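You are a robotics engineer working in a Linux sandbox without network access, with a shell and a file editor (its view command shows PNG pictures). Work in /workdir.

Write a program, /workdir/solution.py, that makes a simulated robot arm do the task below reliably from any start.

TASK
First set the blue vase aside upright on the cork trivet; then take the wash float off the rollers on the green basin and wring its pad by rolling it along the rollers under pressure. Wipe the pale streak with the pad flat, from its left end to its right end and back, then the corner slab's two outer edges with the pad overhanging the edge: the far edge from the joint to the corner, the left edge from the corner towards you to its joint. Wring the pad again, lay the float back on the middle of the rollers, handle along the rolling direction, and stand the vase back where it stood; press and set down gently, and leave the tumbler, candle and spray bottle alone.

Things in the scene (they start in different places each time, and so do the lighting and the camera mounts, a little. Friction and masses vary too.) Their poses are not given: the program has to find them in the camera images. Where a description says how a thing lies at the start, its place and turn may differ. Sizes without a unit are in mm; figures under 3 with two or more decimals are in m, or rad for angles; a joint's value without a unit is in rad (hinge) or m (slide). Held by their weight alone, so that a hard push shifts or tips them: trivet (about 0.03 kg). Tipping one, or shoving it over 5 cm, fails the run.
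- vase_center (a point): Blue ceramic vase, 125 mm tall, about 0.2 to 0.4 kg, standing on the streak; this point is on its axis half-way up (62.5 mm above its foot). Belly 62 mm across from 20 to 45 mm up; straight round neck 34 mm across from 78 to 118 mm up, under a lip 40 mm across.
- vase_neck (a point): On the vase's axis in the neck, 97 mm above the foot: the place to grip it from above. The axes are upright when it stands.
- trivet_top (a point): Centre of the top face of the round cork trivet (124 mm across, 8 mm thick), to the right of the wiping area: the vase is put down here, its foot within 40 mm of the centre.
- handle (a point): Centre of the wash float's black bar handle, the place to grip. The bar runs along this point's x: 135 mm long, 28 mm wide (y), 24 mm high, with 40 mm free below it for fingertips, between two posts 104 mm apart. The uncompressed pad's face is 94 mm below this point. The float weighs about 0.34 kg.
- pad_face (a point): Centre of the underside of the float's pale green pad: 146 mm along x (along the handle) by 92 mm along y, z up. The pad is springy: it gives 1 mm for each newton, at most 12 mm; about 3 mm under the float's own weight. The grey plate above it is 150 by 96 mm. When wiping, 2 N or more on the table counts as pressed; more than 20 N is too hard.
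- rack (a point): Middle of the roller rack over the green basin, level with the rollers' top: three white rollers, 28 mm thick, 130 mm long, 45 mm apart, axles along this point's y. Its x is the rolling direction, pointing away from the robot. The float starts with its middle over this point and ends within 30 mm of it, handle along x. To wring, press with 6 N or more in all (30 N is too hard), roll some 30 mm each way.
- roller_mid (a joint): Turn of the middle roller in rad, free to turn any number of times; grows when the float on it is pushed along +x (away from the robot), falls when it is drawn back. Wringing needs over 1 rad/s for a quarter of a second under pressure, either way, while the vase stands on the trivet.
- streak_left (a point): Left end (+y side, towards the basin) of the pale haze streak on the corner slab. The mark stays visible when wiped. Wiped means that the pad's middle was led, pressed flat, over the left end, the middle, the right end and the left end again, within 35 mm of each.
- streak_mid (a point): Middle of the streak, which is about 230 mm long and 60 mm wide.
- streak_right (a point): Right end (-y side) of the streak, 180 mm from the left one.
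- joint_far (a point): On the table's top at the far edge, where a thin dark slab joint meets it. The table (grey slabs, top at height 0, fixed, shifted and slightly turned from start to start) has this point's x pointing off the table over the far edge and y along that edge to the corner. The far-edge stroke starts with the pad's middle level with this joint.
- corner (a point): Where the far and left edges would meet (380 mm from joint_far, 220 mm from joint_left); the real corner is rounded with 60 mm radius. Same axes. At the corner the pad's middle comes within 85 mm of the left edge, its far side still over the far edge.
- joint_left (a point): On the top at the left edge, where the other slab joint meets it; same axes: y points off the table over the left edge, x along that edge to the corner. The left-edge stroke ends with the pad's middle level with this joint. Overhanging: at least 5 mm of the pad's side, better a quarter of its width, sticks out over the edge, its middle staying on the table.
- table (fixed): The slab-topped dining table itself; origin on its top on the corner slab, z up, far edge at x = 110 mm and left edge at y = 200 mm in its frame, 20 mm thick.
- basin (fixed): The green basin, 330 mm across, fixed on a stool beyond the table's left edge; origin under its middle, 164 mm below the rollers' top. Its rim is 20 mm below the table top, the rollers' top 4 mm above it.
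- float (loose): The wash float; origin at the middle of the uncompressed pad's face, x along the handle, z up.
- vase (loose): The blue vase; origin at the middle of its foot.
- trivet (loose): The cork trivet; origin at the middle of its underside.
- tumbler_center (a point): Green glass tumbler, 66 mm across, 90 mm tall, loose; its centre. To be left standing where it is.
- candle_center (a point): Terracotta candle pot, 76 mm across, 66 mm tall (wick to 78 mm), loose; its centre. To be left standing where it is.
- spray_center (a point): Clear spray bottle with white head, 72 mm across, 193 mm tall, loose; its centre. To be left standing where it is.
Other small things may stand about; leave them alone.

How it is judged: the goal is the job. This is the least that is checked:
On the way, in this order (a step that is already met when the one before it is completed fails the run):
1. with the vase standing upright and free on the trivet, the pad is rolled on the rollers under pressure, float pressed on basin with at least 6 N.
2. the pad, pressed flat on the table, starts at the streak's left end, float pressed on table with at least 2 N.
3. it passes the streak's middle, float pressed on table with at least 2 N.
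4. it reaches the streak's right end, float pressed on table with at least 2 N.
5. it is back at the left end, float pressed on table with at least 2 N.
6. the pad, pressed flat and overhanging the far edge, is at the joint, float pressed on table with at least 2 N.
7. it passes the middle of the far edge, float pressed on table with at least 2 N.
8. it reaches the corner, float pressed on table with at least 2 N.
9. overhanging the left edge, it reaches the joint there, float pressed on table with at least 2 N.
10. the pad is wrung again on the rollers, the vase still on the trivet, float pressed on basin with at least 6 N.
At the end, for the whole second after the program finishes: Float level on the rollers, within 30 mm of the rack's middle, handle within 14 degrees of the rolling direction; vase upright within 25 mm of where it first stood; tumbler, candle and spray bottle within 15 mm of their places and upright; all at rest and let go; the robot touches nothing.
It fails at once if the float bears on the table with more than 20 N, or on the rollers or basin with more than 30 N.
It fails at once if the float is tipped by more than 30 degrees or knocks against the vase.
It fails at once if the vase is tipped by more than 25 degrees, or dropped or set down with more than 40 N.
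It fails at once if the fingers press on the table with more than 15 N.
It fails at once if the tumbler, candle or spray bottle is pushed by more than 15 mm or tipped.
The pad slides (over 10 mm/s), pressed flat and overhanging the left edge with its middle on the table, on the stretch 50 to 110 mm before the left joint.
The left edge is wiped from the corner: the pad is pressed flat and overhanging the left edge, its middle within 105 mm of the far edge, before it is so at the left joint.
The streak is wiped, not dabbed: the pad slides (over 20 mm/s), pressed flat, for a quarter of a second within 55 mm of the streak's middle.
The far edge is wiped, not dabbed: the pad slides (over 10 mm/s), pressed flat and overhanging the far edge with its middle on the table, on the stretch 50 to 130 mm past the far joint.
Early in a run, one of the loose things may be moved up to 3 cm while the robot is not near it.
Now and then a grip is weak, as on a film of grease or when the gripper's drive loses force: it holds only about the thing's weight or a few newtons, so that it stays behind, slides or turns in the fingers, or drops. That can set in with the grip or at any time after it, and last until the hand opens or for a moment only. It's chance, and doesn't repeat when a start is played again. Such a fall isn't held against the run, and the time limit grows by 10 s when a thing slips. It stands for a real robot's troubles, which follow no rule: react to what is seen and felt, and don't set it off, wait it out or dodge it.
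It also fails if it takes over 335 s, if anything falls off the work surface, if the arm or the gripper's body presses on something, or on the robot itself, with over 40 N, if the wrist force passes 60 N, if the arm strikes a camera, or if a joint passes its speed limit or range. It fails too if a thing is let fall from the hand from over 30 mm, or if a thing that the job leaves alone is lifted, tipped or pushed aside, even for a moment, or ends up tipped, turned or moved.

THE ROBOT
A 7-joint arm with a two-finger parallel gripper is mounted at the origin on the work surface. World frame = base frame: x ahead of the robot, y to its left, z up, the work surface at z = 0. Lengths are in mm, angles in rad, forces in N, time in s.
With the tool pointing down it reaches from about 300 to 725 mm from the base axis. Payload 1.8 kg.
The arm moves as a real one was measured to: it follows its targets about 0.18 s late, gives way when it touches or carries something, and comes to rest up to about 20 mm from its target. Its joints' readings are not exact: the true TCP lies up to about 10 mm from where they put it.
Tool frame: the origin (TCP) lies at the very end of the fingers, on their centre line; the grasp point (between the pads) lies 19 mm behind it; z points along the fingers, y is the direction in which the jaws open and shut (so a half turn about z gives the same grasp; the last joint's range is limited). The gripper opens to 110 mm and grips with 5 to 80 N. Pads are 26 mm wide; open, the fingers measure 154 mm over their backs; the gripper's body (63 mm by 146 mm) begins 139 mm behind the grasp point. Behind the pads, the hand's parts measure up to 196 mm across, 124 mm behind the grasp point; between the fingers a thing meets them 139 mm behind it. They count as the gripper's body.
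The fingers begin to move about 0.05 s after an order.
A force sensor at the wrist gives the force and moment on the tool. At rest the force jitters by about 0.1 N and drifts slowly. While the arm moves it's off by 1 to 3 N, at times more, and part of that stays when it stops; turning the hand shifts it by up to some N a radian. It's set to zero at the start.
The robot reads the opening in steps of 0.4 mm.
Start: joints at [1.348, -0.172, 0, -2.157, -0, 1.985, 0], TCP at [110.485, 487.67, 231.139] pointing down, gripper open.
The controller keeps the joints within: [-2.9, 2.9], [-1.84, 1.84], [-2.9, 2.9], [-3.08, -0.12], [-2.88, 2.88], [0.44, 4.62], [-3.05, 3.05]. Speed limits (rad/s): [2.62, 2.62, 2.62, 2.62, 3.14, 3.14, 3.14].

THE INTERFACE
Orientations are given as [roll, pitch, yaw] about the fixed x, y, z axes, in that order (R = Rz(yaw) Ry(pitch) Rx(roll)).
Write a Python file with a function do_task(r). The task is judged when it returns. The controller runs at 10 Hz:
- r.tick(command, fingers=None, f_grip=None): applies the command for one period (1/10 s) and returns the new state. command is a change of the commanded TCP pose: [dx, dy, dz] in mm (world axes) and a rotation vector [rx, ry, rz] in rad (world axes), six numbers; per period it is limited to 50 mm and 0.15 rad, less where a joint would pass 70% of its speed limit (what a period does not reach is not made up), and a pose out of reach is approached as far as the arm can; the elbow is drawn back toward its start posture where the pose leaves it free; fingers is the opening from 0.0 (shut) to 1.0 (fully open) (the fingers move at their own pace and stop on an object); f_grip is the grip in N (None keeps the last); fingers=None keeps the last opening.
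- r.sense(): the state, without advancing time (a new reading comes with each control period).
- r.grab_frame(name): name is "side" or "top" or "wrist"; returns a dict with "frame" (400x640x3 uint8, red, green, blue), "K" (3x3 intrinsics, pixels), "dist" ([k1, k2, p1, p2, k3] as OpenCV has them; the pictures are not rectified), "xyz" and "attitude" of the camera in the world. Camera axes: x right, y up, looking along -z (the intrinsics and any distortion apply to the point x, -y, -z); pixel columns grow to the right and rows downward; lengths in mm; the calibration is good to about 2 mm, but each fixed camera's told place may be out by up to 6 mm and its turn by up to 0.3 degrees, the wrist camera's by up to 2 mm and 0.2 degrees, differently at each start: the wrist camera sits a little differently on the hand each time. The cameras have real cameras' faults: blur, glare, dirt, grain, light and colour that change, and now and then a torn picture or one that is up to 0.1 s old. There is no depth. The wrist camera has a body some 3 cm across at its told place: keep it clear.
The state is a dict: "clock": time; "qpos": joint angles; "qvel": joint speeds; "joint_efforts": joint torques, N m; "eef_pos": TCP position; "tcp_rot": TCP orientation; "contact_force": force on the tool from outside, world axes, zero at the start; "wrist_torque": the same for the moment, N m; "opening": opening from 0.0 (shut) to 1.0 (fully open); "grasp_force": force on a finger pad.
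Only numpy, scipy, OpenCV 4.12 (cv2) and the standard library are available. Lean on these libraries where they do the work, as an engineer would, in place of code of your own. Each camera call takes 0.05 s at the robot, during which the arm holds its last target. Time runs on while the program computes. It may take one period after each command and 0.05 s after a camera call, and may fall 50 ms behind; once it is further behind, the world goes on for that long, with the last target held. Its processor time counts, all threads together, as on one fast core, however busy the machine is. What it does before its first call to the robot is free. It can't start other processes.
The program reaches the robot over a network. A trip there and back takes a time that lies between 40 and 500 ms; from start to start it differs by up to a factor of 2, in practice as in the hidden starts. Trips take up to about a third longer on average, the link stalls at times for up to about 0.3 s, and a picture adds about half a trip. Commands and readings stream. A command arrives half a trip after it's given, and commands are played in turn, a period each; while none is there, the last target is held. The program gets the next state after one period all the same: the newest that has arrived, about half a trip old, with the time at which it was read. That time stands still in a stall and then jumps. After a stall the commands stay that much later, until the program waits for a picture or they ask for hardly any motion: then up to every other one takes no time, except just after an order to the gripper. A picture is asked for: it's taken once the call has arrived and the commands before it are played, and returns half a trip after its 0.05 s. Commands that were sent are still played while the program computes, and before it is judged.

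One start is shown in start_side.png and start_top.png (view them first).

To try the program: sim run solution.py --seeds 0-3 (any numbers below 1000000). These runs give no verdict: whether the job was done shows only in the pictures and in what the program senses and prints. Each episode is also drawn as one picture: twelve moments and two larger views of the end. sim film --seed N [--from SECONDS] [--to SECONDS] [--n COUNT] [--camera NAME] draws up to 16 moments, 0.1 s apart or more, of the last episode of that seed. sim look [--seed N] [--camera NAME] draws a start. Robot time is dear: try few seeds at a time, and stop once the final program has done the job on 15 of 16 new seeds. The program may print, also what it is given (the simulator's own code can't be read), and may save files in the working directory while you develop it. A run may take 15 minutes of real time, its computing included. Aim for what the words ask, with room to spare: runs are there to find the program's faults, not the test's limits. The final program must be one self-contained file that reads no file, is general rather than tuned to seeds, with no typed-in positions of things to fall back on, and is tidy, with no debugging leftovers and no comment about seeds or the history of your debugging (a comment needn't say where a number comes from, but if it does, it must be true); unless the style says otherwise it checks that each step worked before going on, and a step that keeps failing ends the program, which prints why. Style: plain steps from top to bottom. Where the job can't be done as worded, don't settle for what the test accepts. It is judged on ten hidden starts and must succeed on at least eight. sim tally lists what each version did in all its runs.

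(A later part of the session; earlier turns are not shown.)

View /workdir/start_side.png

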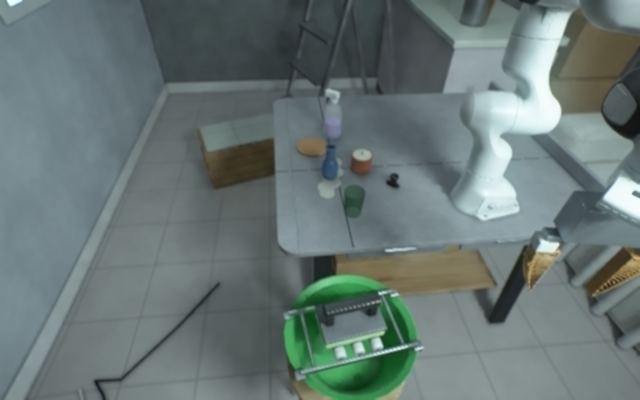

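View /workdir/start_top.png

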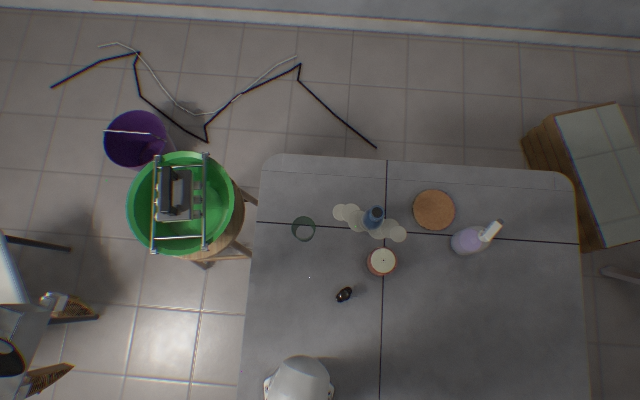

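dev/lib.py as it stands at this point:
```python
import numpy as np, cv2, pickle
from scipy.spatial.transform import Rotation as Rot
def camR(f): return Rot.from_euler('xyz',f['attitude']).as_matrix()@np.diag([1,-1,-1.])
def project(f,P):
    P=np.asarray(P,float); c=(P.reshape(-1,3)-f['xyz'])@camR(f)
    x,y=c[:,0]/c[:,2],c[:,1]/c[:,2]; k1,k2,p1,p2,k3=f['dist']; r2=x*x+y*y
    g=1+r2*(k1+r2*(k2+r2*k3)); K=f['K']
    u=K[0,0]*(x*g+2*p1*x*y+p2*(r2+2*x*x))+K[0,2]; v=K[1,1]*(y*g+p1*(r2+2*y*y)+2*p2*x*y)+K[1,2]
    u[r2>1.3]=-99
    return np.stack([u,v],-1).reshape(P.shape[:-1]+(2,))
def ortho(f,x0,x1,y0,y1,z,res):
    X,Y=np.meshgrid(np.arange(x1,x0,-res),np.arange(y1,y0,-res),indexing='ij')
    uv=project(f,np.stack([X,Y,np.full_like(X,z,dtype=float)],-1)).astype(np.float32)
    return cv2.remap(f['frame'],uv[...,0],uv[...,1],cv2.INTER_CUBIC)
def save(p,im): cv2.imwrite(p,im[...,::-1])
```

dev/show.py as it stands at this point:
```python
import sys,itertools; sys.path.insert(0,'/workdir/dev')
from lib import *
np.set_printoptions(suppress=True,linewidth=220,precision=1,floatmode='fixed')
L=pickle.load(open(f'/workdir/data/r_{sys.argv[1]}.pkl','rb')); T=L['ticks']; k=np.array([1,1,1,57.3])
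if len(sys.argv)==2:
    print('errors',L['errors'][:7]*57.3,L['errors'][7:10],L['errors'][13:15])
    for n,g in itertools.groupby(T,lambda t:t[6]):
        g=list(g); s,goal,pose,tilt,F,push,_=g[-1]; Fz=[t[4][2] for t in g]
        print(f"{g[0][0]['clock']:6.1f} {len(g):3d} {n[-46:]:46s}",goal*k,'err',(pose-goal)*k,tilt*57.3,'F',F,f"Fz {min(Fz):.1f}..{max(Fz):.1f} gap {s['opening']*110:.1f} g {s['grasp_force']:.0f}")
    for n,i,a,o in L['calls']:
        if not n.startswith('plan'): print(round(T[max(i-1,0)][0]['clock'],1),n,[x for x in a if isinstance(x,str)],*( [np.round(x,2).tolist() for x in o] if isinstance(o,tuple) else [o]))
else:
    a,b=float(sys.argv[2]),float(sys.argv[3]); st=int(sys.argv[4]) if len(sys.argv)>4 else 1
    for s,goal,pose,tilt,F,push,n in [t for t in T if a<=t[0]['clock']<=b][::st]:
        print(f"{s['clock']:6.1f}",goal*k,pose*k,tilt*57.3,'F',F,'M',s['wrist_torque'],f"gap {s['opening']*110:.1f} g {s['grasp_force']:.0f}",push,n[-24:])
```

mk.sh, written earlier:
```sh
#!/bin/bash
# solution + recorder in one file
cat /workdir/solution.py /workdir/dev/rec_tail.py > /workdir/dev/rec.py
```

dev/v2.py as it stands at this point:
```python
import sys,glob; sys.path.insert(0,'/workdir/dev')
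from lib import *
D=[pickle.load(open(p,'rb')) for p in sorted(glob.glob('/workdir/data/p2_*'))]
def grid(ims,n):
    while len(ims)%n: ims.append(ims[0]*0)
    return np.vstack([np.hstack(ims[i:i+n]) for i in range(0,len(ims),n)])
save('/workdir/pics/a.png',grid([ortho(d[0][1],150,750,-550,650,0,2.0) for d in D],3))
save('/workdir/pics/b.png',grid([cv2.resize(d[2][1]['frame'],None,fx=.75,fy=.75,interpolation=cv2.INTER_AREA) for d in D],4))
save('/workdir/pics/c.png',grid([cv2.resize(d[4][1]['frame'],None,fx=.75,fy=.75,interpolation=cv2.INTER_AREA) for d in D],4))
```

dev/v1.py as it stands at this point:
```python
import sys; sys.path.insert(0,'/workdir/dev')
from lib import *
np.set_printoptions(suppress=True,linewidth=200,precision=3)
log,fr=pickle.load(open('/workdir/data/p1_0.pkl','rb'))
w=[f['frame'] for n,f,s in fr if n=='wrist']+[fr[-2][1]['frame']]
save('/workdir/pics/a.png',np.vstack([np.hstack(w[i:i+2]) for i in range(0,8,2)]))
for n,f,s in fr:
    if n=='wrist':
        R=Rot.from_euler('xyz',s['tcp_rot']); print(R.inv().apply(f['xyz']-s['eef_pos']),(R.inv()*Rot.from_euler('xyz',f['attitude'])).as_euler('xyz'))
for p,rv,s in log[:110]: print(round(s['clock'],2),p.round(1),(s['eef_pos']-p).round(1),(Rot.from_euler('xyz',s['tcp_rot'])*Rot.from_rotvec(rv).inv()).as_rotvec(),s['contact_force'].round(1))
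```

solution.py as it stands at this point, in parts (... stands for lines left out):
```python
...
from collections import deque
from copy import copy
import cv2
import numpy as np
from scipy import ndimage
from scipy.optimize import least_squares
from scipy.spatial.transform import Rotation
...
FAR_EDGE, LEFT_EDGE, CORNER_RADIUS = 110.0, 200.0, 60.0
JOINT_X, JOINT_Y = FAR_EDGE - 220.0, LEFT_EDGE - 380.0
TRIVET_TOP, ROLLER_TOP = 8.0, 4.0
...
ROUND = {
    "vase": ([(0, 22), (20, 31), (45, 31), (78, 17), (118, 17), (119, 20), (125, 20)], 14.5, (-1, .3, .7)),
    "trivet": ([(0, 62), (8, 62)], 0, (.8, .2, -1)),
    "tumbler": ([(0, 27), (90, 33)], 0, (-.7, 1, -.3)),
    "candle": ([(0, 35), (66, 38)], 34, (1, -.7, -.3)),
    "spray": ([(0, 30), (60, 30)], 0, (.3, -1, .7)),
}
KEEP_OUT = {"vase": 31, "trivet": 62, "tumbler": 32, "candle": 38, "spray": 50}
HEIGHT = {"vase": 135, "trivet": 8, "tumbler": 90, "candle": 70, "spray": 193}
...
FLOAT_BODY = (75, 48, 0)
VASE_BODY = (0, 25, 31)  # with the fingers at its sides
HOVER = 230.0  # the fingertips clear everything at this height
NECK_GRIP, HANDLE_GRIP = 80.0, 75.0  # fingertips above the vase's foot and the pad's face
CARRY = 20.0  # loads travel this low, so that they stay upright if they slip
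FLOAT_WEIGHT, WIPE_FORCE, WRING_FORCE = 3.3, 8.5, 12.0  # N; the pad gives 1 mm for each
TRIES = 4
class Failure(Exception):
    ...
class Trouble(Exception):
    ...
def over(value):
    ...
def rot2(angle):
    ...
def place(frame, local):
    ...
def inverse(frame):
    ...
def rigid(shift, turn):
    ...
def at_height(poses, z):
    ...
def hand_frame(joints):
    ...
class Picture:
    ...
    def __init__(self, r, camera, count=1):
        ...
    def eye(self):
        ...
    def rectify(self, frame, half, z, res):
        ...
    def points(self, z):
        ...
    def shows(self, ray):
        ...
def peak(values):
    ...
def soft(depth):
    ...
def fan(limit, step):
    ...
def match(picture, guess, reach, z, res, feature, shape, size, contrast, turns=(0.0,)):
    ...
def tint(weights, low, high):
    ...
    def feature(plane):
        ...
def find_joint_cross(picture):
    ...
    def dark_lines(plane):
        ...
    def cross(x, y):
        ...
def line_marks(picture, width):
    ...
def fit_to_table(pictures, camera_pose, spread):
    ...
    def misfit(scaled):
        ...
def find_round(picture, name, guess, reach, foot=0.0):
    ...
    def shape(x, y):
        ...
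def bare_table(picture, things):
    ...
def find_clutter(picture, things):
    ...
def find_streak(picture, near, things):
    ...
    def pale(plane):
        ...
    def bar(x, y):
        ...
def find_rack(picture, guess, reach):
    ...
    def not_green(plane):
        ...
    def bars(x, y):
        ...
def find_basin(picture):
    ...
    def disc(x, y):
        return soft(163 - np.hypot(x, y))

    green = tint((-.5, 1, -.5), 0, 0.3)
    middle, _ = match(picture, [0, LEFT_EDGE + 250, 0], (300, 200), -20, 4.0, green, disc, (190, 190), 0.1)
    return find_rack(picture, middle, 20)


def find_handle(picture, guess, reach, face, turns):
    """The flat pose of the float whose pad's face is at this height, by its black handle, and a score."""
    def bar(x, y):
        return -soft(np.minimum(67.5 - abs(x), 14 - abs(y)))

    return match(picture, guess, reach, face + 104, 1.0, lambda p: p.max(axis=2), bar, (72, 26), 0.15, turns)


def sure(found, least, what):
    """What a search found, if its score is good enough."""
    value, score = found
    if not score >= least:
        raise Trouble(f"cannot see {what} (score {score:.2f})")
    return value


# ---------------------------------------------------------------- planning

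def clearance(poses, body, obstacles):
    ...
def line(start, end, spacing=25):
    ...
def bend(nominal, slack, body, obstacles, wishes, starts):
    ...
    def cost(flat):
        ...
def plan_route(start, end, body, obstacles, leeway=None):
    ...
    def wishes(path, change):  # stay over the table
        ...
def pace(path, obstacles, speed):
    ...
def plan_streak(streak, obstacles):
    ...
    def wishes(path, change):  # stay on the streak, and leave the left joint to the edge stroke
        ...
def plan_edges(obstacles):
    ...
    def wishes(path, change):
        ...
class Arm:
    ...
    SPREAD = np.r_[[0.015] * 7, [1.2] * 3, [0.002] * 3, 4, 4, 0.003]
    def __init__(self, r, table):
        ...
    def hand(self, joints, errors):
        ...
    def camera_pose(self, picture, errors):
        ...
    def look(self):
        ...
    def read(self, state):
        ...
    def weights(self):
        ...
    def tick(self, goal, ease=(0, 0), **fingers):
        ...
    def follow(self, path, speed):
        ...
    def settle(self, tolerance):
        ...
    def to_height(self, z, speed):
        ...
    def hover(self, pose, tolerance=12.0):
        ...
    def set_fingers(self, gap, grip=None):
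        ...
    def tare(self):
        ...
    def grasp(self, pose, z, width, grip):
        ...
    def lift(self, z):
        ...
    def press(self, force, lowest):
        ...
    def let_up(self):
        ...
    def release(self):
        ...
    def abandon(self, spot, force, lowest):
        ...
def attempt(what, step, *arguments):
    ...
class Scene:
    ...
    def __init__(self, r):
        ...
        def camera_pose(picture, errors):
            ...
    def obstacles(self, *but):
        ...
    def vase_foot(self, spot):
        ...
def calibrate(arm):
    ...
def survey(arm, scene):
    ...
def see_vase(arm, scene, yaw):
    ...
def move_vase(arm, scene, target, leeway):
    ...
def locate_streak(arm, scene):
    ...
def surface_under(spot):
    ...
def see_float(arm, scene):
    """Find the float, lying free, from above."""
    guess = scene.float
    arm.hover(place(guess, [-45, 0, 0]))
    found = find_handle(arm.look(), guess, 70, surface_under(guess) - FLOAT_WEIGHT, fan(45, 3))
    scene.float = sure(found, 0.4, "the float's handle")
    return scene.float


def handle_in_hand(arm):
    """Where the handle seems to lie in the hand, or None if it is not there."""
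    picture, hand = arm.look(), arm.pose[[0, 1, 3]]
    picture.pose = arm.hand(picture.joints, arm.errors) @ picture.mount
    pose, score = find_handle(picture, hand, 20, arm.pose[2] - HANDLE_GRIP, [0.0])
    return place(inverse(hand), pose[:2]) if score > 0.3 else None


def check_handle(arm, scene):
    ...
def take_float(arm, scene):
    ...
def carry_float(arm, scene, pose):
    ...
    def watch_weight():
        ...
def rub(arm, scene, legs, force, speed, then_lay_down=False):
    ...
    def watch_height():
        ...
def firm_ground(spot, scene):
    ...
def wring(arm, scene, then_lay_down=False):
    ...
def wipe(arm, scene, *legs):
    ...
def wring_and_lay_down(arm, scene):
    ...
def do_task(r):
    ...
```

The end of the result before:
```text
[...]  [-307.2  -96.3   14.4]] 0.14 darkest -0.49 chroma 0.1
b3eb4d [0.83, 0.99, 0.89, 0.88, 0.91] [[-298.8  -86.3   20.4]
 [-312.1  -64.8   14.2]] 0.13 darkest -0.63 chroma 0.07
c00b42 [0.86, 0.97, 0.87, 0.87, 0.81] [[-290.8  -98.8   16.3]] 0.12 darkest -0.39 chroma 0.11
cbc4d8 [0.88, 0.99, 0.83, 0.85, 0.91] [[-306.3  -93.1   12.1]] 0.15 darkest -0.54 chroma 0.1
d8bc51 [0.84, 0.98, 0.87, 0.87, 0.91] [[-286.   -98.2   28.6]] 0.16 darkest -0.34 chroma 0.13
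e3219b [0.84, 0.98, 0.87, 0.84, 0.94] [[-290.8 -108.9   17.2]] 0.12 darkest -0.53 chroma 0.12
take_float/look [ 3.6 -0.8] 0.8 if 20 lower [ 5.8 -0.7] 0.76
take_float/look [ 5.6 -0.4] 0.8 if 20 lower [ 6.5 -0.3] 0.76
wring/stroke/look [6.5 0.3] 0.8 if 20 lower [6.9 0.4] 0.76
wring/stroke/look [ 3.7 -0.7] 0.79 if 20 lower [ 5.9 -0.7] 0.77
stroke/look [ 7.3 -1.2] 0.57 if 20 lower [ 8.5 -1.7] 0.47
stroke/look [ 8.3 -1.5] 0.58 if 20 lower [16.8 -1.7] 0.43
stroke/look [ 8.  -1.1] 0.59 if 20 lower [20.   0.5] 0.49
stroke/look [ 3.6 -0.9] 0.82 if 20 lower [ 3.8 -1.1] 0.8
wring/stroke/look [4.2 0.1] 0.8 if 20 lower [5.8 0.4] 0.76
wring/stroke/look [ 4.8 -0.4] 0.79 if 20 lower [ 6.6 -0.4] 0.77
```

```bash
cd /workdir; cat > dev/t7.py <<'E'
import sys,glob,time; sys.path.insert(0,'/workdir/dev'); sys.path.insert(0,'/workdir')
from lib import pickle,save
from solution import *
class Fake:
    def __init__(s,f): s.f=f
    def grab_frame(s,n): return s.f
L=pickle.load(open('/workdir/data/r_79396d.pkl','rb')); ims=[]
for c,g,pd,i,n in [L['pics'][k] for k in (13,14,17,18,19,20)]:
    pic=Picture(Fake(g[0]),c); pic.pose=pd['pose']; hp=L['ticks'][i-1][2]; hand=hp[[0,1,3]]
    im=pic.rectify(hand,(100,48),hp[2]+30,1/3)[::-1,::-1]; im=np.uint8(np.clip((im-2.6)*85,0,255)).copy()
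    for v in(-67.5,0,67.5): cv2.line(im,(0,int(300-3*v)),(40,int(300-3*v)),(255,0,0))
    ims.append(im)
save('/workdir/pics/a.png',np.hstack(ims))
E
python3 dev/t7.py
```

View /workdir/pics/a.png

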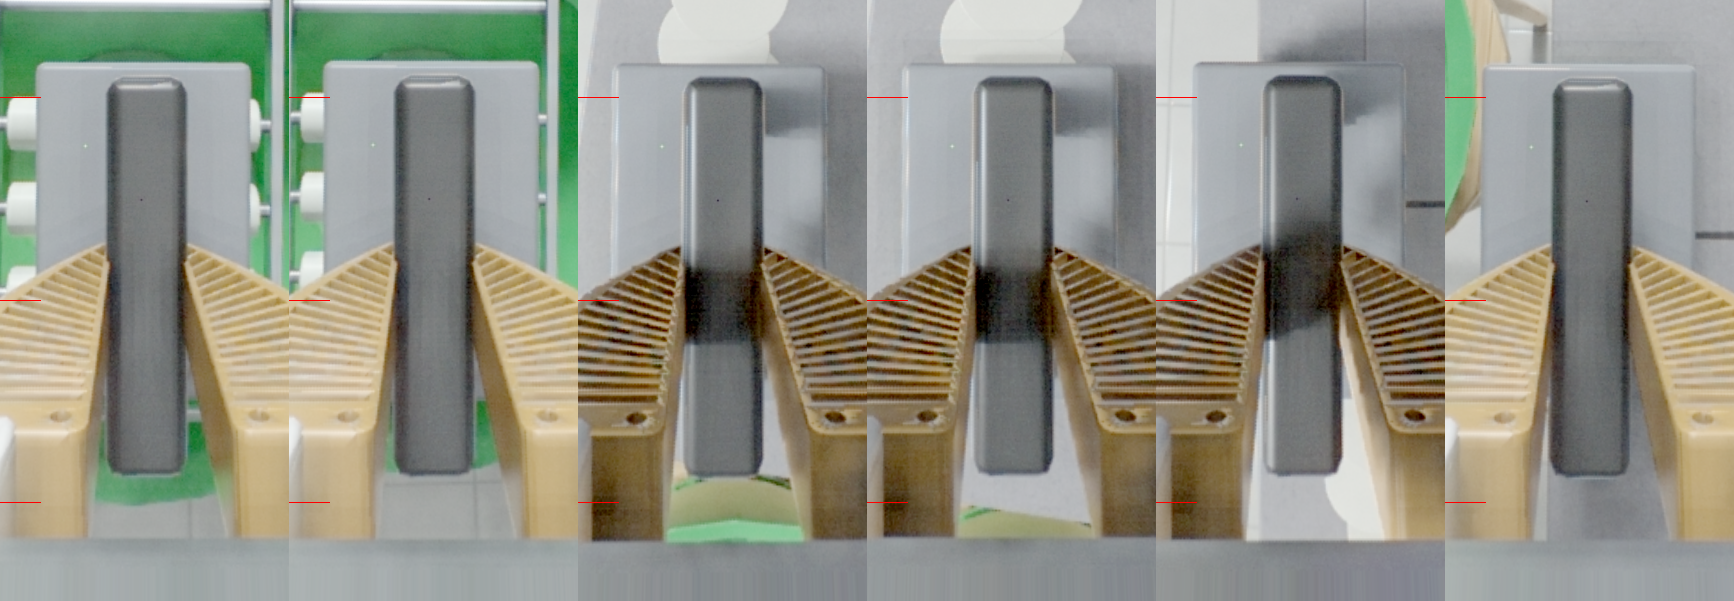

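```bash
cd /workdir; cat > dev/t8.py <<'E'
import sys,glob,time; sys.path.insert(0,'/workdir/dev'); sys.path.insert(0,'/workdir')
from lib import pickle,save
from solution import *
class Fake:
    def __init__(s,f): s.f=f
    def grab_frame(s,n): return s.f
L=pickle.load(open('/workdir/data/r_79396d.pkl','rb')); ims=[]
for c,g,pd,i,n in [L['pics'][k] for k in (5,12,13)]:
  for z in (104,43,-10):
    pic=Picture(Fake(g[0]),c); pic.pose=pd['pose']; print(pic.eye)
    im=pic.rectify([-38.2,396.45,-.067],(130,48),z,1/2)[::-1,::-1]; im=np.uint8(np.clip((im-2.6)*85,0,255)).copy()
    for v in(-111,-75,-67.5,0,67.5,75,111): cv2.line(im,(0,int(260-2*v)),(60,int(260-2*v)),(255,0,0))
    ims.append(im)
save('/workdir/pics/a.png',np.hstack(ims))
E
python3 dev/t8.py; python3 dev/show.py 79396d 82 89 3 | cut -c1-130
```

View /workdir/pics/a.png

```text
[-10.63069833 405.91215665 452.2293708 ]
[-10.63069833 405.91215665 452.2293708 ]
[-10.63069833 405.91215665 452.2293708 ]
[ -6.96801695 404.19633328 453.32454948]
[ -6.96801695 404.19633328 453.32454948]
[ -6.96801695 404.19633328 453.32454948]
[ 32.30742293 395.29990035 298.31313317]
[ 32.30742293 395.29990035 298.31313317]
[ 32.30742293 395.29990035 298.31313317]
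  82.1 [-38.2 396.4 134.0  -3.8] [-40.5 395.9 138.3  -3.8] [ 0.1 -0.1] F [-0.0 -0.1  3.3] M [0.0 0.0 0.0] gap 70.1 g 0 None take_f
  82.4 [-38.2 396.4 134.0  -3.8] [-39.4 395.6 135.3  -3.8] [ 0.1 -0.1] F [ 0.0 -0.3  3.2] M [ 0.0  0.0 -0.0] gap 70.1 g 0 None tak
  82.6 [-38.2 396.4 134.0  -3.8] [-38.9 395.5 133.7  -3.8] [ 0.0 -0.0] F [-0.1 -0.4  3.4] M [ 0.0  0.0 -0.0] gap 70.1 g 0 None tak
  83.0 [-38.2 396.4 132.8  -3.8] [-38.8 395.5 132.7  -3.8] [ 0.0 -0.0] F [ 0.1 -0.1  3.2] M [ 0.0  0.0 -0.0] gap 70.1 g 0 None e_f
  83.3 [-38.2 396.4 122.0  -3.8] [-38.4 395.8 132.8  -3.8] [ 0.0 -0.0] F [ 0.1 -0.3  3.2] M [0.0 0.0 0.0] gap 70.1 g 0 None e_floa
  83.6 [-38.2 396.4 104.5  -3.8] [-37.7 396.3 130.4  -3.8] [ 0.0 -0.0] F [-0.1 -0.5  3.4] M [0.0 0.0 0.0] gap 70.1 g 0 None e_floa
  83.9 [-38.2 396.4  87.0  -3.8] [-34.9 398.5 117.4  -3.8] [ 0.1 -0.1] F [-0.5 -0.2  2.9] M [ 0.0  0.0 -0.0] gap 70.1 g 0 None e_f
  84.2 [-38.2 396.4  76.2  -3.8] [-32.5 400.3  99.2  -3.8] [ 0.0 -0.0] F [0.7 0.4 3.0] M [0.0 0.0 0.0] gap 70.1 g 0 None e_float/t
  84.5 [-38.2 396.4  75.0  -3.8] [-32.8 400.0  83.7  -3.8] [-0.0  0.0] F [-0.1 -0.6  2.9] M [ 0.0  0.0 -0.0] gap 70.1 g 0 None e_f
  84.8 [-38.2 396.4  75.0  -3.8] [-34.4 398.8  75.6  -3.8] [-0.1  0.1] F [ 0.0 -0.1  3.0] M [0.0 0.0 0.0] gap 70.1 g 0 None take_f
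  85.1 [-38.2 396.4  75.0  -3.8] [-34.9 398.4  74.3  -3.8] [-0.1  0.1] F [ 0.3 -0.3  3.1] M [ 0.0 -0.0  0.0] gap 70.1 g 0 None tak
  85.4 [-38.2 396.4  75.0  -3.8] [-35.5 398.0  72.9  -3.8] [-0.1  0.1] F [ 0.2 -0.3  3.3] M [0.0 0.0 0.0] gap 70.1 g 0 None take_f
  85.6 [-38.2 396.4  75.0  -3.8] [-35.9 397.7  72.0  -3.8] [-0.1  0.1] F [ 0.1 -0.2  3.2] M [0.0 0.0 0.0] gap 70.1 g 0 None take_f
  86.0 [-38.2 396.4  75.0  -3.8] [-36.1 397.5  71.2  -3.8] [-0.1  0.1] F [-0.1 -0.4  3.2] M [ 0.0  0.0 -0.0] gap 70.1 g 0 None tak
  86.3 [-38.2 396.4  75.0  -3.8] [-36.5 397.2  71.8  -3.8] [-0.1  0.1] F [ 0.1 -0.3  3.1] M [0.0 0.0 0.0] gap 70.1 g 0 None take_f
  86.6 [-38.2 396.4  75.0  -3.8] [-37.1 396.8  73.2  -3.8] [-0.0  0.0] F [-0.0 -0.2  3.2] M [0.0 0.0 0.0] gap 70.1 g 0 None take_f
  86.8 [-38.2 396.4  75.0  -3.8] [-37.6 396.4  74.4  -3.8] [ 0.0 -0.0] F [ 0.1 -0.2  2.9] M [ 0.0  0.0 -0.0] gap 70.1 g 0 None tak
  87.2 [-38.2 396.4  75.0  -3.8] [-38.0 396.1  75.4  -3.8] [ 0.0 -0.1] F [-0.2 -0.2  0.1] M [ 0.0  0.0 -0.0] gap 69.4 g 0 None tak
  87.5 [-38.2 396.4  75.0  -3.8] [-38.2 396.0  75.8  -3.8] [ 0.1 -0.1] F [ 0.3 -0.2 -0.1] M [-0.0 -0.1 -0.0] gap 25.6 g 60 None ta
  87.8 [-38.2 396.4  75.0  -3.8] [-38.2 396.0  75.8  -3.8] [ 0.1 -0.1] F [ 0.4 -0.2  0.0] M [ 0.0 -0.1  0.0] gap 25.6 g 60 None ta
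  88.5 [-38.2 396.4  75.1  -3.8] [-38.2 396.0  75.8  -3.8] [ 0.1 -0.1] F [ 0.3 -0.2 -0.1] M [ 0.0 -0.1  0.0] gap 25.6 g 60 None e_
  88.8 [-38.2 396.4  79.4  -3.8] [-38.2 396.0  75.8  -3.8] [ 0.1 -0.1] F [ 0.5 -0.2 -0.0] M [ 0.0 -0.1  0.0] gap 25.6 g 60 None e_
```

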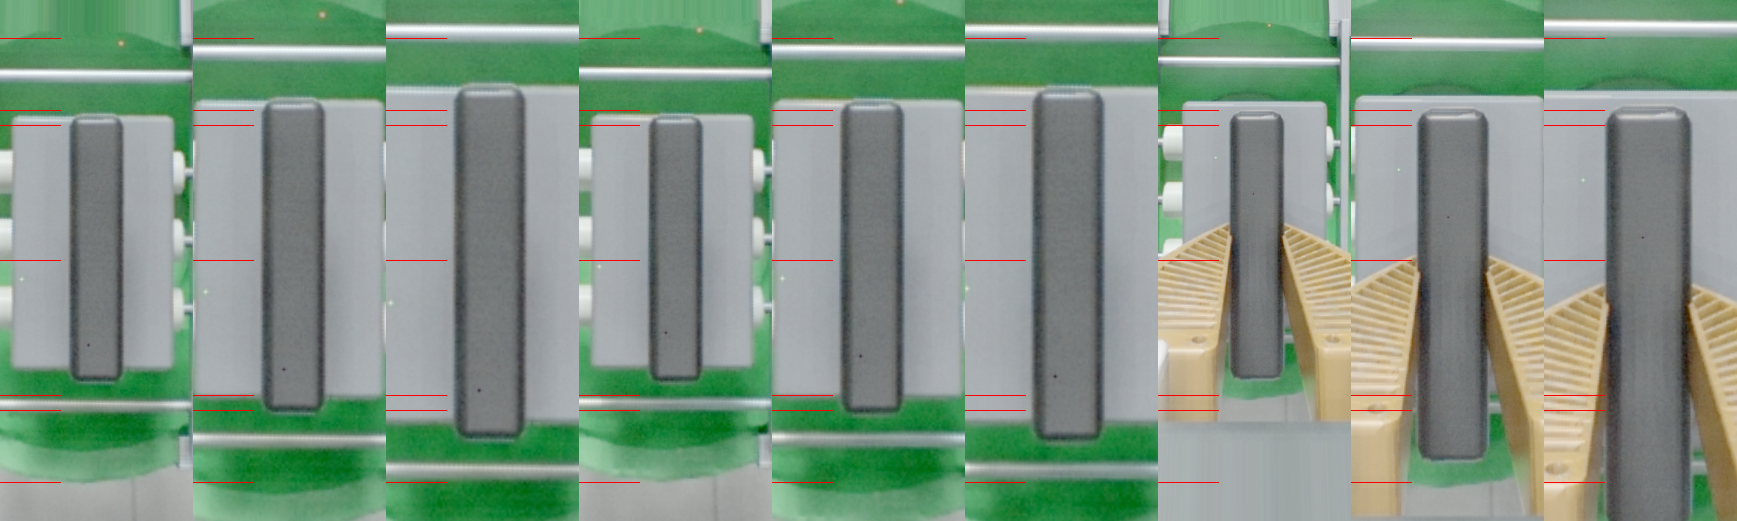

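```bash
cd /workdir; python3 - <<'E'
s=open('solution.py').read()
a=s.index('def find_handle'); b=s.index('def sure')
s=s[:a]+'''def find_handle(picture, guess, reach, face, turns):
    """The flat pose of the float whose pad's face is at this height, by its black handle's outline, and a score."""
    def edges(image):
        return np.clip(cv2.GaussianBlur(image, (0, 0), 0.8) - cv2.GaussianBlur(image, (0, 0), 2.5), -0.1, 0.1)

    def bar(x, y):
        return edges(-0.4 * soft(3 - np.hypot(over(abs(x) - 64.5), over(abs(y) - 11))))

    return match(picture, guess, reach, face + 101, 1.0, lambda plane: edges(plane.max(axis=2)),
                 bar, (73, 20), 0.3, turns)


'''+s[b:]
open('solution.py','w').write(s)
E
cat > dev/t9.py <<'E'
import sys,glob,time; sys.path.insert(0,'/workdir/dev'); sys.path.insert(0,'/workdir')
from lib import pickle,save
from solution import *
np.set_printoptions(suppress=True,linewidth=200,precision=1)
class Fake:
    def __init__(s,f): s.f=f
    def grab_frame(s,n): return s.f
fs=[pickle.load(open(p,'rb'))[2][1] for p in sorted(glob.glob('/workdir/data/p2_*'))]+[pickle.load(open('/workdir/data/p1_0.pkl','rb'))[1][2][1]]
ims=[]
for f in fs:
    pic=Picture(Fake(f),'wrist'); t=time.time()
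    h,s=find_handle(pic,[500,400,0],70,8,fan(45,3)); t=time.time()-t
    g=pic.rectify(h,(95,40),50,.5)@np.float32((-.5,1,-.5)); prof=ndimage.gaussian_filter1d(g[:,np.r_[0:30,130:160]].mean(1),2,order=1)
    print(h*[1,1,57.3],round(s,2),'plate centre',((peak(-prof[:100])+280+peak(prof[280:]))/2-190)/2,round(t,2),[round(float(find_handle(pic,h,5,8+d,[0.])[1]),2) for d in(-20,-10,0,10,20)])
    im=pic.rectify(h,(90,30),109,1/2)[::-1,::-1]; im=np.uint8(np.clip((im-2.6)*85,0,255)).copy(); cv2.rectangle(im,(32-4,45-4),(88+4,315+4),(255,0,0)); ims.append(im)
save('/workdir/pics/a.png',np.hstack(ims))
L=pickle.load(open('/workdir/data/r_79396d.pkl','rb'))
for c,g,pd,i,n in L['pics'][13:]:
    pic=Picture(Fake(g[0]),c); pic.pose=pd['pose']; hp=L['ticks'][i-1][2]; hand=hp[[0,1,3]]
    print(n,[(place(inverse(hand),p[:2]).round(1).tolist(),round(float(s),2)) for p,s in [find_handle(pic,hand,20,hp[2]-75+d,[0.]) for d in(-18,-9,0,9,18)]])
E
OMP_NUM_THREADS=1 python3 dev/t9.py
```

View /workdir/pics/a.png

```text
[552.4 398.4  -3.1] 0.75 plate centre -1.6012039 0.32 [0.74, 0.78, 0.76, 0.69, 0.57]
[514.6 407.  -13.8] 0.48 plate centre 1.1987381 0.28 [0.46, 0.53, 0.55, 0.45, 0.42]
[497.6 409.    4.5] 0.47 plate centre 1.0304108 0.31 [0.49, 0.56, 0.61, 0.51, 0.47]
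[523.3 405.6   6. ] 0.72 plate centre 1.1231308 0.31 [0.68, 0.7, 0.72, 0.64, 0.52]
[480.3 398.3  -9.1] 0.55 plate centre 0.74443054 0.31 [0.45, 0.53, 0.56, 0.43, 0.44]
[503.9 401.3  -9.8] 0.62 plate centre 1.4004517 0.31 [0.75, 0.76, 0.7, 0.6, 0.49]
[487.6 398.4  -3.3] 0.71 plate centre 8.442474 0.24 [0.78, 0.8, 0.72, 0.69, 0.48]
[486.5 408.5  -9.5] 0.52 plate centre 1.6084518 0.31 [0.48, 0.59, 0.57, 0.48, 0.47]
[482.7 412.  -11.6] 0.61 plate centre 2.0554962 0.3 [0.63, 0.68, 0.66, 0.56, 0.44]
[520.9 403.    0.5] 0.64 plate centre 1.2899933 0.3 [0.68, 0.7, 0.69, 0.59, 0.48]
[508.8 403.1   5.8] 0.55 plate centre 1.2919617 0.3 [0.48, 0.56, 0.56, 0.45, 0.4]
[470.9 407.1 -13.4] 0.56 plate centre -5.225662 0.3 [0.66, 0.73, 0.68, 0.58, 0.43]
[534.8 400.   -5.9] 0.62 plate centre 0.17072296 0.31 [0.61, 0.64, 0.63, 0.56, 0.43]
[523.5 400.5  -8.9] 0.54 plate centre 1.067749 0.31 [0.43, 0.53, 0.54, 0.46, 0.41]
[534.5 412.6   1.2] 0.49 plate centre 1.0503159 0.31 [0.47, 0.53, 0.54, 0.42, 0.42]
take_float/look [([-5.4, -1.3], 0.56), ([1.5, -1.1], 0.66), ([7.0, -0.8], 0.64), ([2.6, -0.5], 0.47), ([18.4, 0.2], 0.35)]
take_float/look [([-5.6, -1.0], 0.58), ([1.4, -0.7], 0.66), ([7.1, -0.4], 0.64), ([2.9, -0.2], 0.5), ([18.3, 0.4], 0.38)]
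wring/stroke/look [([-4.8, -0.3], 0.57), ([2.5, -0.0], 0.66), ([7.8, 0.2], 0.64), ([3.3, 0.6], 0.47), ([19.4, 1.3], 0.34)]
wring/stroke/look [([8.0, -1.3], 0.54), ([1.9, -1.0], 0.64), ([7.3, -0.8], 0.61), ([2.9, -0.4], 0.46), ([2.7, 0.0], 0.34)]
stroke/look [([-6.6, -1.4], 0.43), ([-1.1, -0.7], 0.42), ([6.1, -0.3], 0.38), ([12.0, 0.4], 0.27), ([5.0, 1.5], 0.23)]
stroke/look [([-5.0, -1.7], 0.43), ([0.1, -1.3], 0.41), ([6.7, -0.9], 0.43), ([13.0, 0.1], 0.31), ([19.0, 1.6], 0.26)]
stroke/look [([-5.8, -1.4], 0.42), ([-0.2, -1.1], 0.42), ([6.8, -0.7], 0.43), ([14.3, 0.1], 0.28), ([18.7, 1.5], 0.26)]
stroke/look [([-6.0, -1.2], 0.58), ([0.9, -1.0], 0.68), ([6.7, -0.8], 0.65), ([1.8, -0.6], 0.49), ([18.4, -0.4], 0.33)]
wring/stroke/look [([-5.5, -0.7], 0.55), ([1.5, -0.3], 0.66), ([6.9, 0.0], 0.65), ([6.9, 0.5], 0.47), ([2.5, 1.1], 0.35)]
wring/stroke/look [([-5.1, -1.1], 0.57), ([1.8, -0.8], 0.65), ([7.4, -0.5], 0.62), ([2.9, -0.2], 0.48), ([18.7, 0.5], 0.37)]
```

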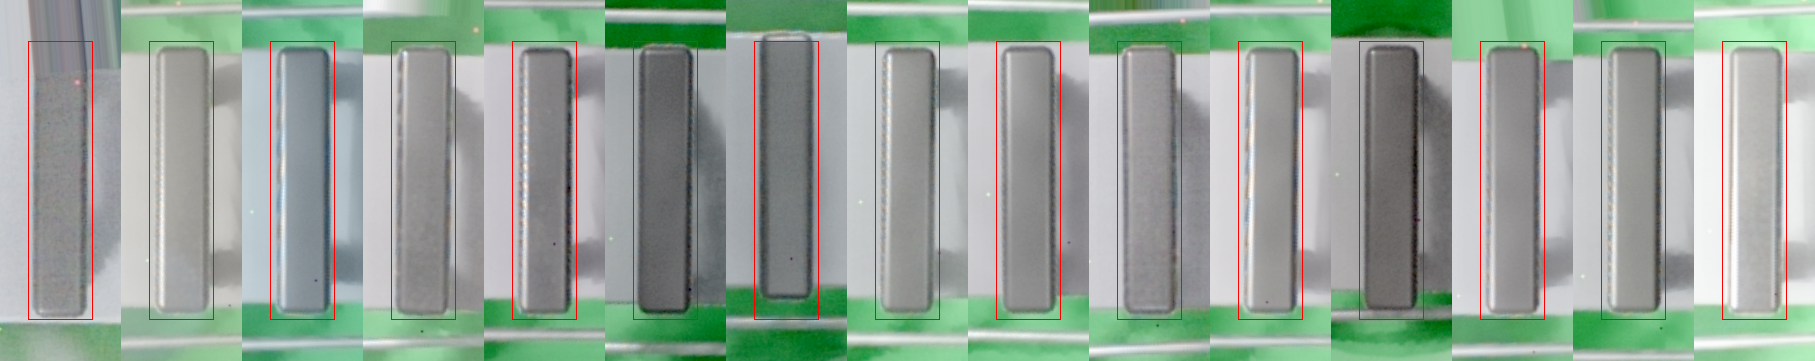

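```bash
cd /workdir; cat > dev/t10.py <<'E'
import sys,glob,time,itertools; sys.path.insert(0,'/workdir/dev'); sys.path.insert(0,'/workdir')
from lib import pickle,save
from solution import *
np.set_printoptions(suppress=True,linewidth=200,precision=2)
class Fake:
    def __init__(s,f): s.f=f
    def grab_frame(s,n): return s.f
fs=[pickle.load(open(p,'rb'))[2][1] for p in sorted(glob.glob('/workdir/data/p2_*'))]+[pickle.load(open('/workdir/data/p1_0.pkl','rb'))[1][2][1]]
S=[]
for f in fs:
    pic=Picture(Fake(f),'wrist'); h,s=find_handle(pic,[500,400,0],70,3,fan(20,1)); S.append((pic,h,8))
L=pickle.load(open('/workdir/data/r_79396d.pkl','rb'))
for c,g,pd,i,n in L['pics'][13::2]:
    pic=Picture(Fake(g[0]),c); pic.pose=pd['pose']; hp=L['ticks'][i-1][2]; S.append((pic,place(hp[[0,1,3]],[7,0,0]),hp[2]-75))
def fh(picture,guess,face,a,b,rim,w,body):
    def edges(image): return np.clip(cv2.GaussianBlur(image, (0, 0), 0.8) - cv2.GaussianBlur(image, (0, 0), 2.5), -0.1, 0.1)
    def bar(x,y):
        d=3-np.hypot(over(abs(x)-a+3),over(abs(y)-b+3))+0*x
        d=np.where(d>=3,np.minimum(a-abs(x),b-abs(y)),d)
        return edges(-(body+rim)*soft(d)+rim*soft(d-w))
    return match(picture,guess,15,face+101,1.0,lambda p:edges(p.max(axis=2)),bar,(73,20),.3,[0.])
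R=[]
for P in itertools.product((66.5,67.5),(13,13.5,14),(.2,.4),(1.5,2.5),(.2,.35)):
    o=[fh(*s,*P) for s in S]; R.append((np.mean([x[1] for x in o]),min(x[1] for x in o),P,np.array([place(inverse(s[1]),x[0][:2])[0] for s,x in zip(S,o)])))
for r in sorted(R,key=lambda r:-r[0])[:8]: print(round(r[0],2),round(r[1],2),r[2],r[3].round(1))
E
OMP_NUM_THREADS=1 python3 dev/t10.py
```

```text
0.7 0.41 (66.5, 13, 0.4, 1.5, 0.2) [-0.4 -0.2  0.1 -0.1  0.3  0.7  2.   0.3  0.4 -0.  -0.   0.6 -0.5 -0.3 -0.1  0.2  1.2 -0.8 -0.2  0.1]
0.69 0.38 (66.5, 13.5, 0.4, 2.5, 0.35) [-0.7 -0.2  0.  -0.1  0.3  0.4  1.1  0.3  0.4 -0.1 -0.   0.7 -0.5 -0.3 -0.1  0.2  1.2 -0.7 -0.2  0. ]
0.69 0.41 (66.5, 13, 0.4, 1.5, 0.35) [-0.5 -0.2  0.1 -0.2  0.4  0.5  1.5  0.3  0.4 -0.1  0.   0.6 -0.4 -0.3 -0.   0.1  1.1 -0.8 -0.2  0. ]
0.69 0.37 (66.5, 13.5, 0.4, 2.5, 0.2) [-0.7 -0.2  0.  -0.1  0.3  0.5  1.4  0.3  0.4 -0.1 -0.   0.7 -0.5 -0.3 -0.1  0.3  1.3 -0.7 -0.2  0.2]
0.68 0.38 (66.5, 13.5, 0.2, 2.5, 0.2) [-0.7 -0.2  0.  -0.1  0.3  0.5  1.2  0.3  0.4 -0.1 -0.   0.7 -0.5 -0.3 -0.1  0.1  1.  -0.7 -0.2 -0.1]
0.68 0.41 (66.5, 13, 0.2, 1.5, 0.2) [-0.5 -0.2  0.1 -0.1  0.4  0.6  1.6  0.3  0.4 -0.1 -0.   0.6 -0.5 -0.3 -0.1  0.1  1.1 -0.8 -0.2 -0. ]
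0.68 0.38 (66.5, 13.5, 0.2, 2.5, 0.35) [-0.7 -0.1  0.1 -0.2  0.4  0.3  0.9  0.3  0.4 -0.2 -0.   0.7 -0.4 -0.3 -0.  -0.1  0.8 -0.7 -0.1 -0.3]
0.68 0.39 (66.5, 13, 0.4, 2.5, 0.2) [-0.7 -0.1  0.1 -0.2  0.3  0.5  1.4  0.3  0.4 -0.2 -0.   0.7 -0.5 -0.3 -0.1  0.3  1.3 -0.7 -0.1  0.1]
```

```bash
cd /workdir; python3 - <<'E'
s=open('solution.py').read()
s=s.replace('''    def bar(x, y):
        return edges(-0.4 * soft(3 - np.hypot(over(abs(x) - 64.5), over(abs(y) - 11))))
''','''    def bar(x, y):  # darkest along its rounded rim
        depth = np.minimum(66.5 - abs(x), 13.2 - abs(y))
        return edges(0.3 * soft(depth - 2) - 0.55 * soft(depth))
''')
s=s.replace('''    picture.pose = arm.hand(picture.joints, arm.errors) @ picture.mount
    pose, score = find_handle(picture, hand, 20, arm.pose[2] - HANDLE_GRIP, [0.0])
    return place(inverse(hand), pose[:2]) if score > 0.3 else None
''','''    picture.pose = arm.hand(picture.joints, arm.errors) @ picture.mount
    pose, score = find_handle(picture, hand, 20, arm.pose[2] - HANDLE_GRIP, [0.0])
    _, score_if_sunk = find_handle(picture, hand, 20, arm.pose[2] - HANDLE_GRIP - CARRY, [0.0])
    return place(inverse(hand), pose[:2]) if score > max(0.2, 0.85 * score_if_sunk) else None
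''')
s=s.replace('sure(found, 0.4, "the float\'s handle")','sure(found, 0.3, "the float\'s handle")')
s=s.replace('''    picture, hand = arm.look(), arm.pose[[0, 1, 3]]
    picture.pose = arm.hand(picture.joints, arm.errors) @ picture.mount
''','''    picture, hand = arm.look(), arm.pose[[0, 1, 3]]
    picture.pose = rigid(arm.pose[:3], [0, 0, hand[2]]) @ np.diag([1, -1, -1, 1]) @ picture.mount
''')
open('solution.py','w').write(s)
E
OMP_NUM_THREADS=1 python3 dev/t9.py; dev/mk.sh; time sim run dev/rec.py --seeds 0,3,11
```

```text
[551.5 398.5  -3.2] 0.77 plate centre -0.70877075 0.3 [0.71, 0.79, 0.8, 0.74, 0.62]
[514.9 407.1 -14.3] 0.55 plate centre 0.9476242 0.22 [0.43, 0.53, 0.64, 0.56, 0.53]
[497.6 409.2   4.6] 0.52 plate centre 0.9904709 0.22 [0.48, 0.55, 0.71, 0.63, 0.58]
[523.1 405.6   6. ] 0.79 plate centre 1.3124924 0.22 [0.66, 0.71, 0.8, 0.73, 0.63]
[480.2 398.4  -9.1] 0.64 plate centre 0.837471 0.3 [0.45, 0.55, 0.66, 0.54, 0.57]
[503.8 401.3  -9.8] 0.66 plate centre 1.6042099 0.31 [0.73, 0.8, 0.77, 0.68, 0.53]
[494.7 398.1  -3.2] 0.72 plate centre 1.3540115 0.31 [0.75, 0.84, 0.74, 0.74, 0.58]
[486.4 408.6  -9.5] 0.59 plate centre 1.6666412 0.31 [0.47, 0.6, 0.67, 0.6, 0.59]
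[482.8 412.  -11.6] 0.72 plate centre 1.9259186 0.32 [0.65, 0.72, 0.8, 0.68, 0.59]
[520.6 403.1   0.5] 0.73 plate centre 1.6100082 0.3 [0.7, 0.75, 0.8, 0.7, 0.59]
[508.8 403.2   5.8] 0.63 plate centre 1.2774811 0.3 [0.49, 0.58, 0.67, 0.57, 0.53]
[471.7 406.9 -13.3] 0.61 plate centre -6.045639 0.3 [0.69, 0.77, 0.78, 0.68, 0.53]
[534.9 400.1  -5.9] 0.72 plate centre 0.07987976 0.29 [0.58, 0.63, 0.73, 0.65, 0.56]
[523.7 400.5  -9. ] 0.65 plate centre 0.8951111 0.3 [0.45, 0.56, 0.66, 0.58, 0.57]
[534.7 412.7   0.6] 0.59 plate centre 0.7316284 0.3 [0.44, 0.55, 0.66, 0.57, 0.52]
take_float/look [([-5.8, -1.5], 0.56), ([1.3, -1.2], 0.67), ([7.2, -0.9], 0.67), ([2.8, -0.5], 0.52), ([17.8, -0.1], 0.37)]
take_float/look [([-6.0, -1.1], 0.59), ([0.8, -0.8], 0.66), ([6.8, -0.5], 0.63), ([3.2, -0.2], 0.54), ([17.7, 0.2], 0.41)]
wring/stroke/look [([-5.0, -0.4], 0.57), ([2.3, -0.1], 0.67), ([8.1, 0.2], 0.66), ([3.7, 0.5], 0.5), ([18.2, 1.0], 0.36)]
wring/stroke/look [([-5.3, -1.4], 0.55), ([1.7, -1.1], 0.66), ([7.5, -0.8], 0.64), ([3.1, -0.4], 0.5), ([2.5, -0.0], 0.36)]
stroke/look [([-7.2, -1.7], 0.37), ([-1.1, -0.5], 0.39), ([6.2, -0.1], 0.4), ([12.1, 0.3], 0.29), ([5.5, 1.3], 0.25)]
stroke/look [([-5.5, -1.7], 0.35), ([-0.0, -1.1], 0.4), ([6.8, -0.7], 0.45), ([13.0, 0.0], 0.36), ([18.7, 1.3], 0.28)]
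stroke/look [([7.7, -1.3], 0.35), ([-0.3, -0.9], 0.4), ([6.8, -0.5], 0.43), ([6.9, 0.0], 0.33), ([18.1, 1.2], 0.27)]
stroke/look [([-6.4, -1.3], 0.57), ([0.7, -1.1], 0.69), ([6.8, -0.8], 0.68), ([2.2, -0.6], 0.53), ([17.8, -0.5], 0.35)]
wring/stroke/look [([-5.9, -0.8], 0.57), ([1.2, -0.4], 0.66), ([7.1, -0.0], 0.67), ([2.6, 0.4], 0.51), ([2.7, 0.9], 0.37)]
wring/stroke/look [([-5.4, -1.3], 0.58), ([1.5, -0.9], 0.67), ([7.5, -0.5], 0.63), ([3.2, -0.2], 0.52), ([18.0, 0.3], 0.39)]
seed 0: ran (198.35 s, 3.45 s of it while the program computed)
  peaks (forces smoothed over 0.04 s; joint_speed as a share of its limit): {'wrist_N': 11.33, 'joint_speed': 0.35}
  printed:
    Done.
    saved 80f8a7
seed 3: ran (210.12 s, 2.12 s of it while the program computed)
  peaks (forces smoothed over 0.04 s; joint_speed as a share of its limit): {'wrist_N': 12.89, 'joint_speed': 0.42}
  printed:
    Done.
    saved 56ad34
seed 11: ran (202.34 s, 3.57 s of it while the program computed)
  peaks (forces smoothed over 0.04 s; joint_speed as a share of its limit): {'wrist_N': 11.5, 'joint_speed': 0.34}
  printed:
    Done.
    saved 7e3475
seed 0 drawn, picture: /workdir/pics/film_21_0.png
seed 3 drawn, picture: /workdir/pics/film_21_3.png
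seed 11 drawn, picture: /workdir/pics/film_21_11.png
3 run

real	5m41.583s
user	0m0.027s
sys	0m0.023s
```

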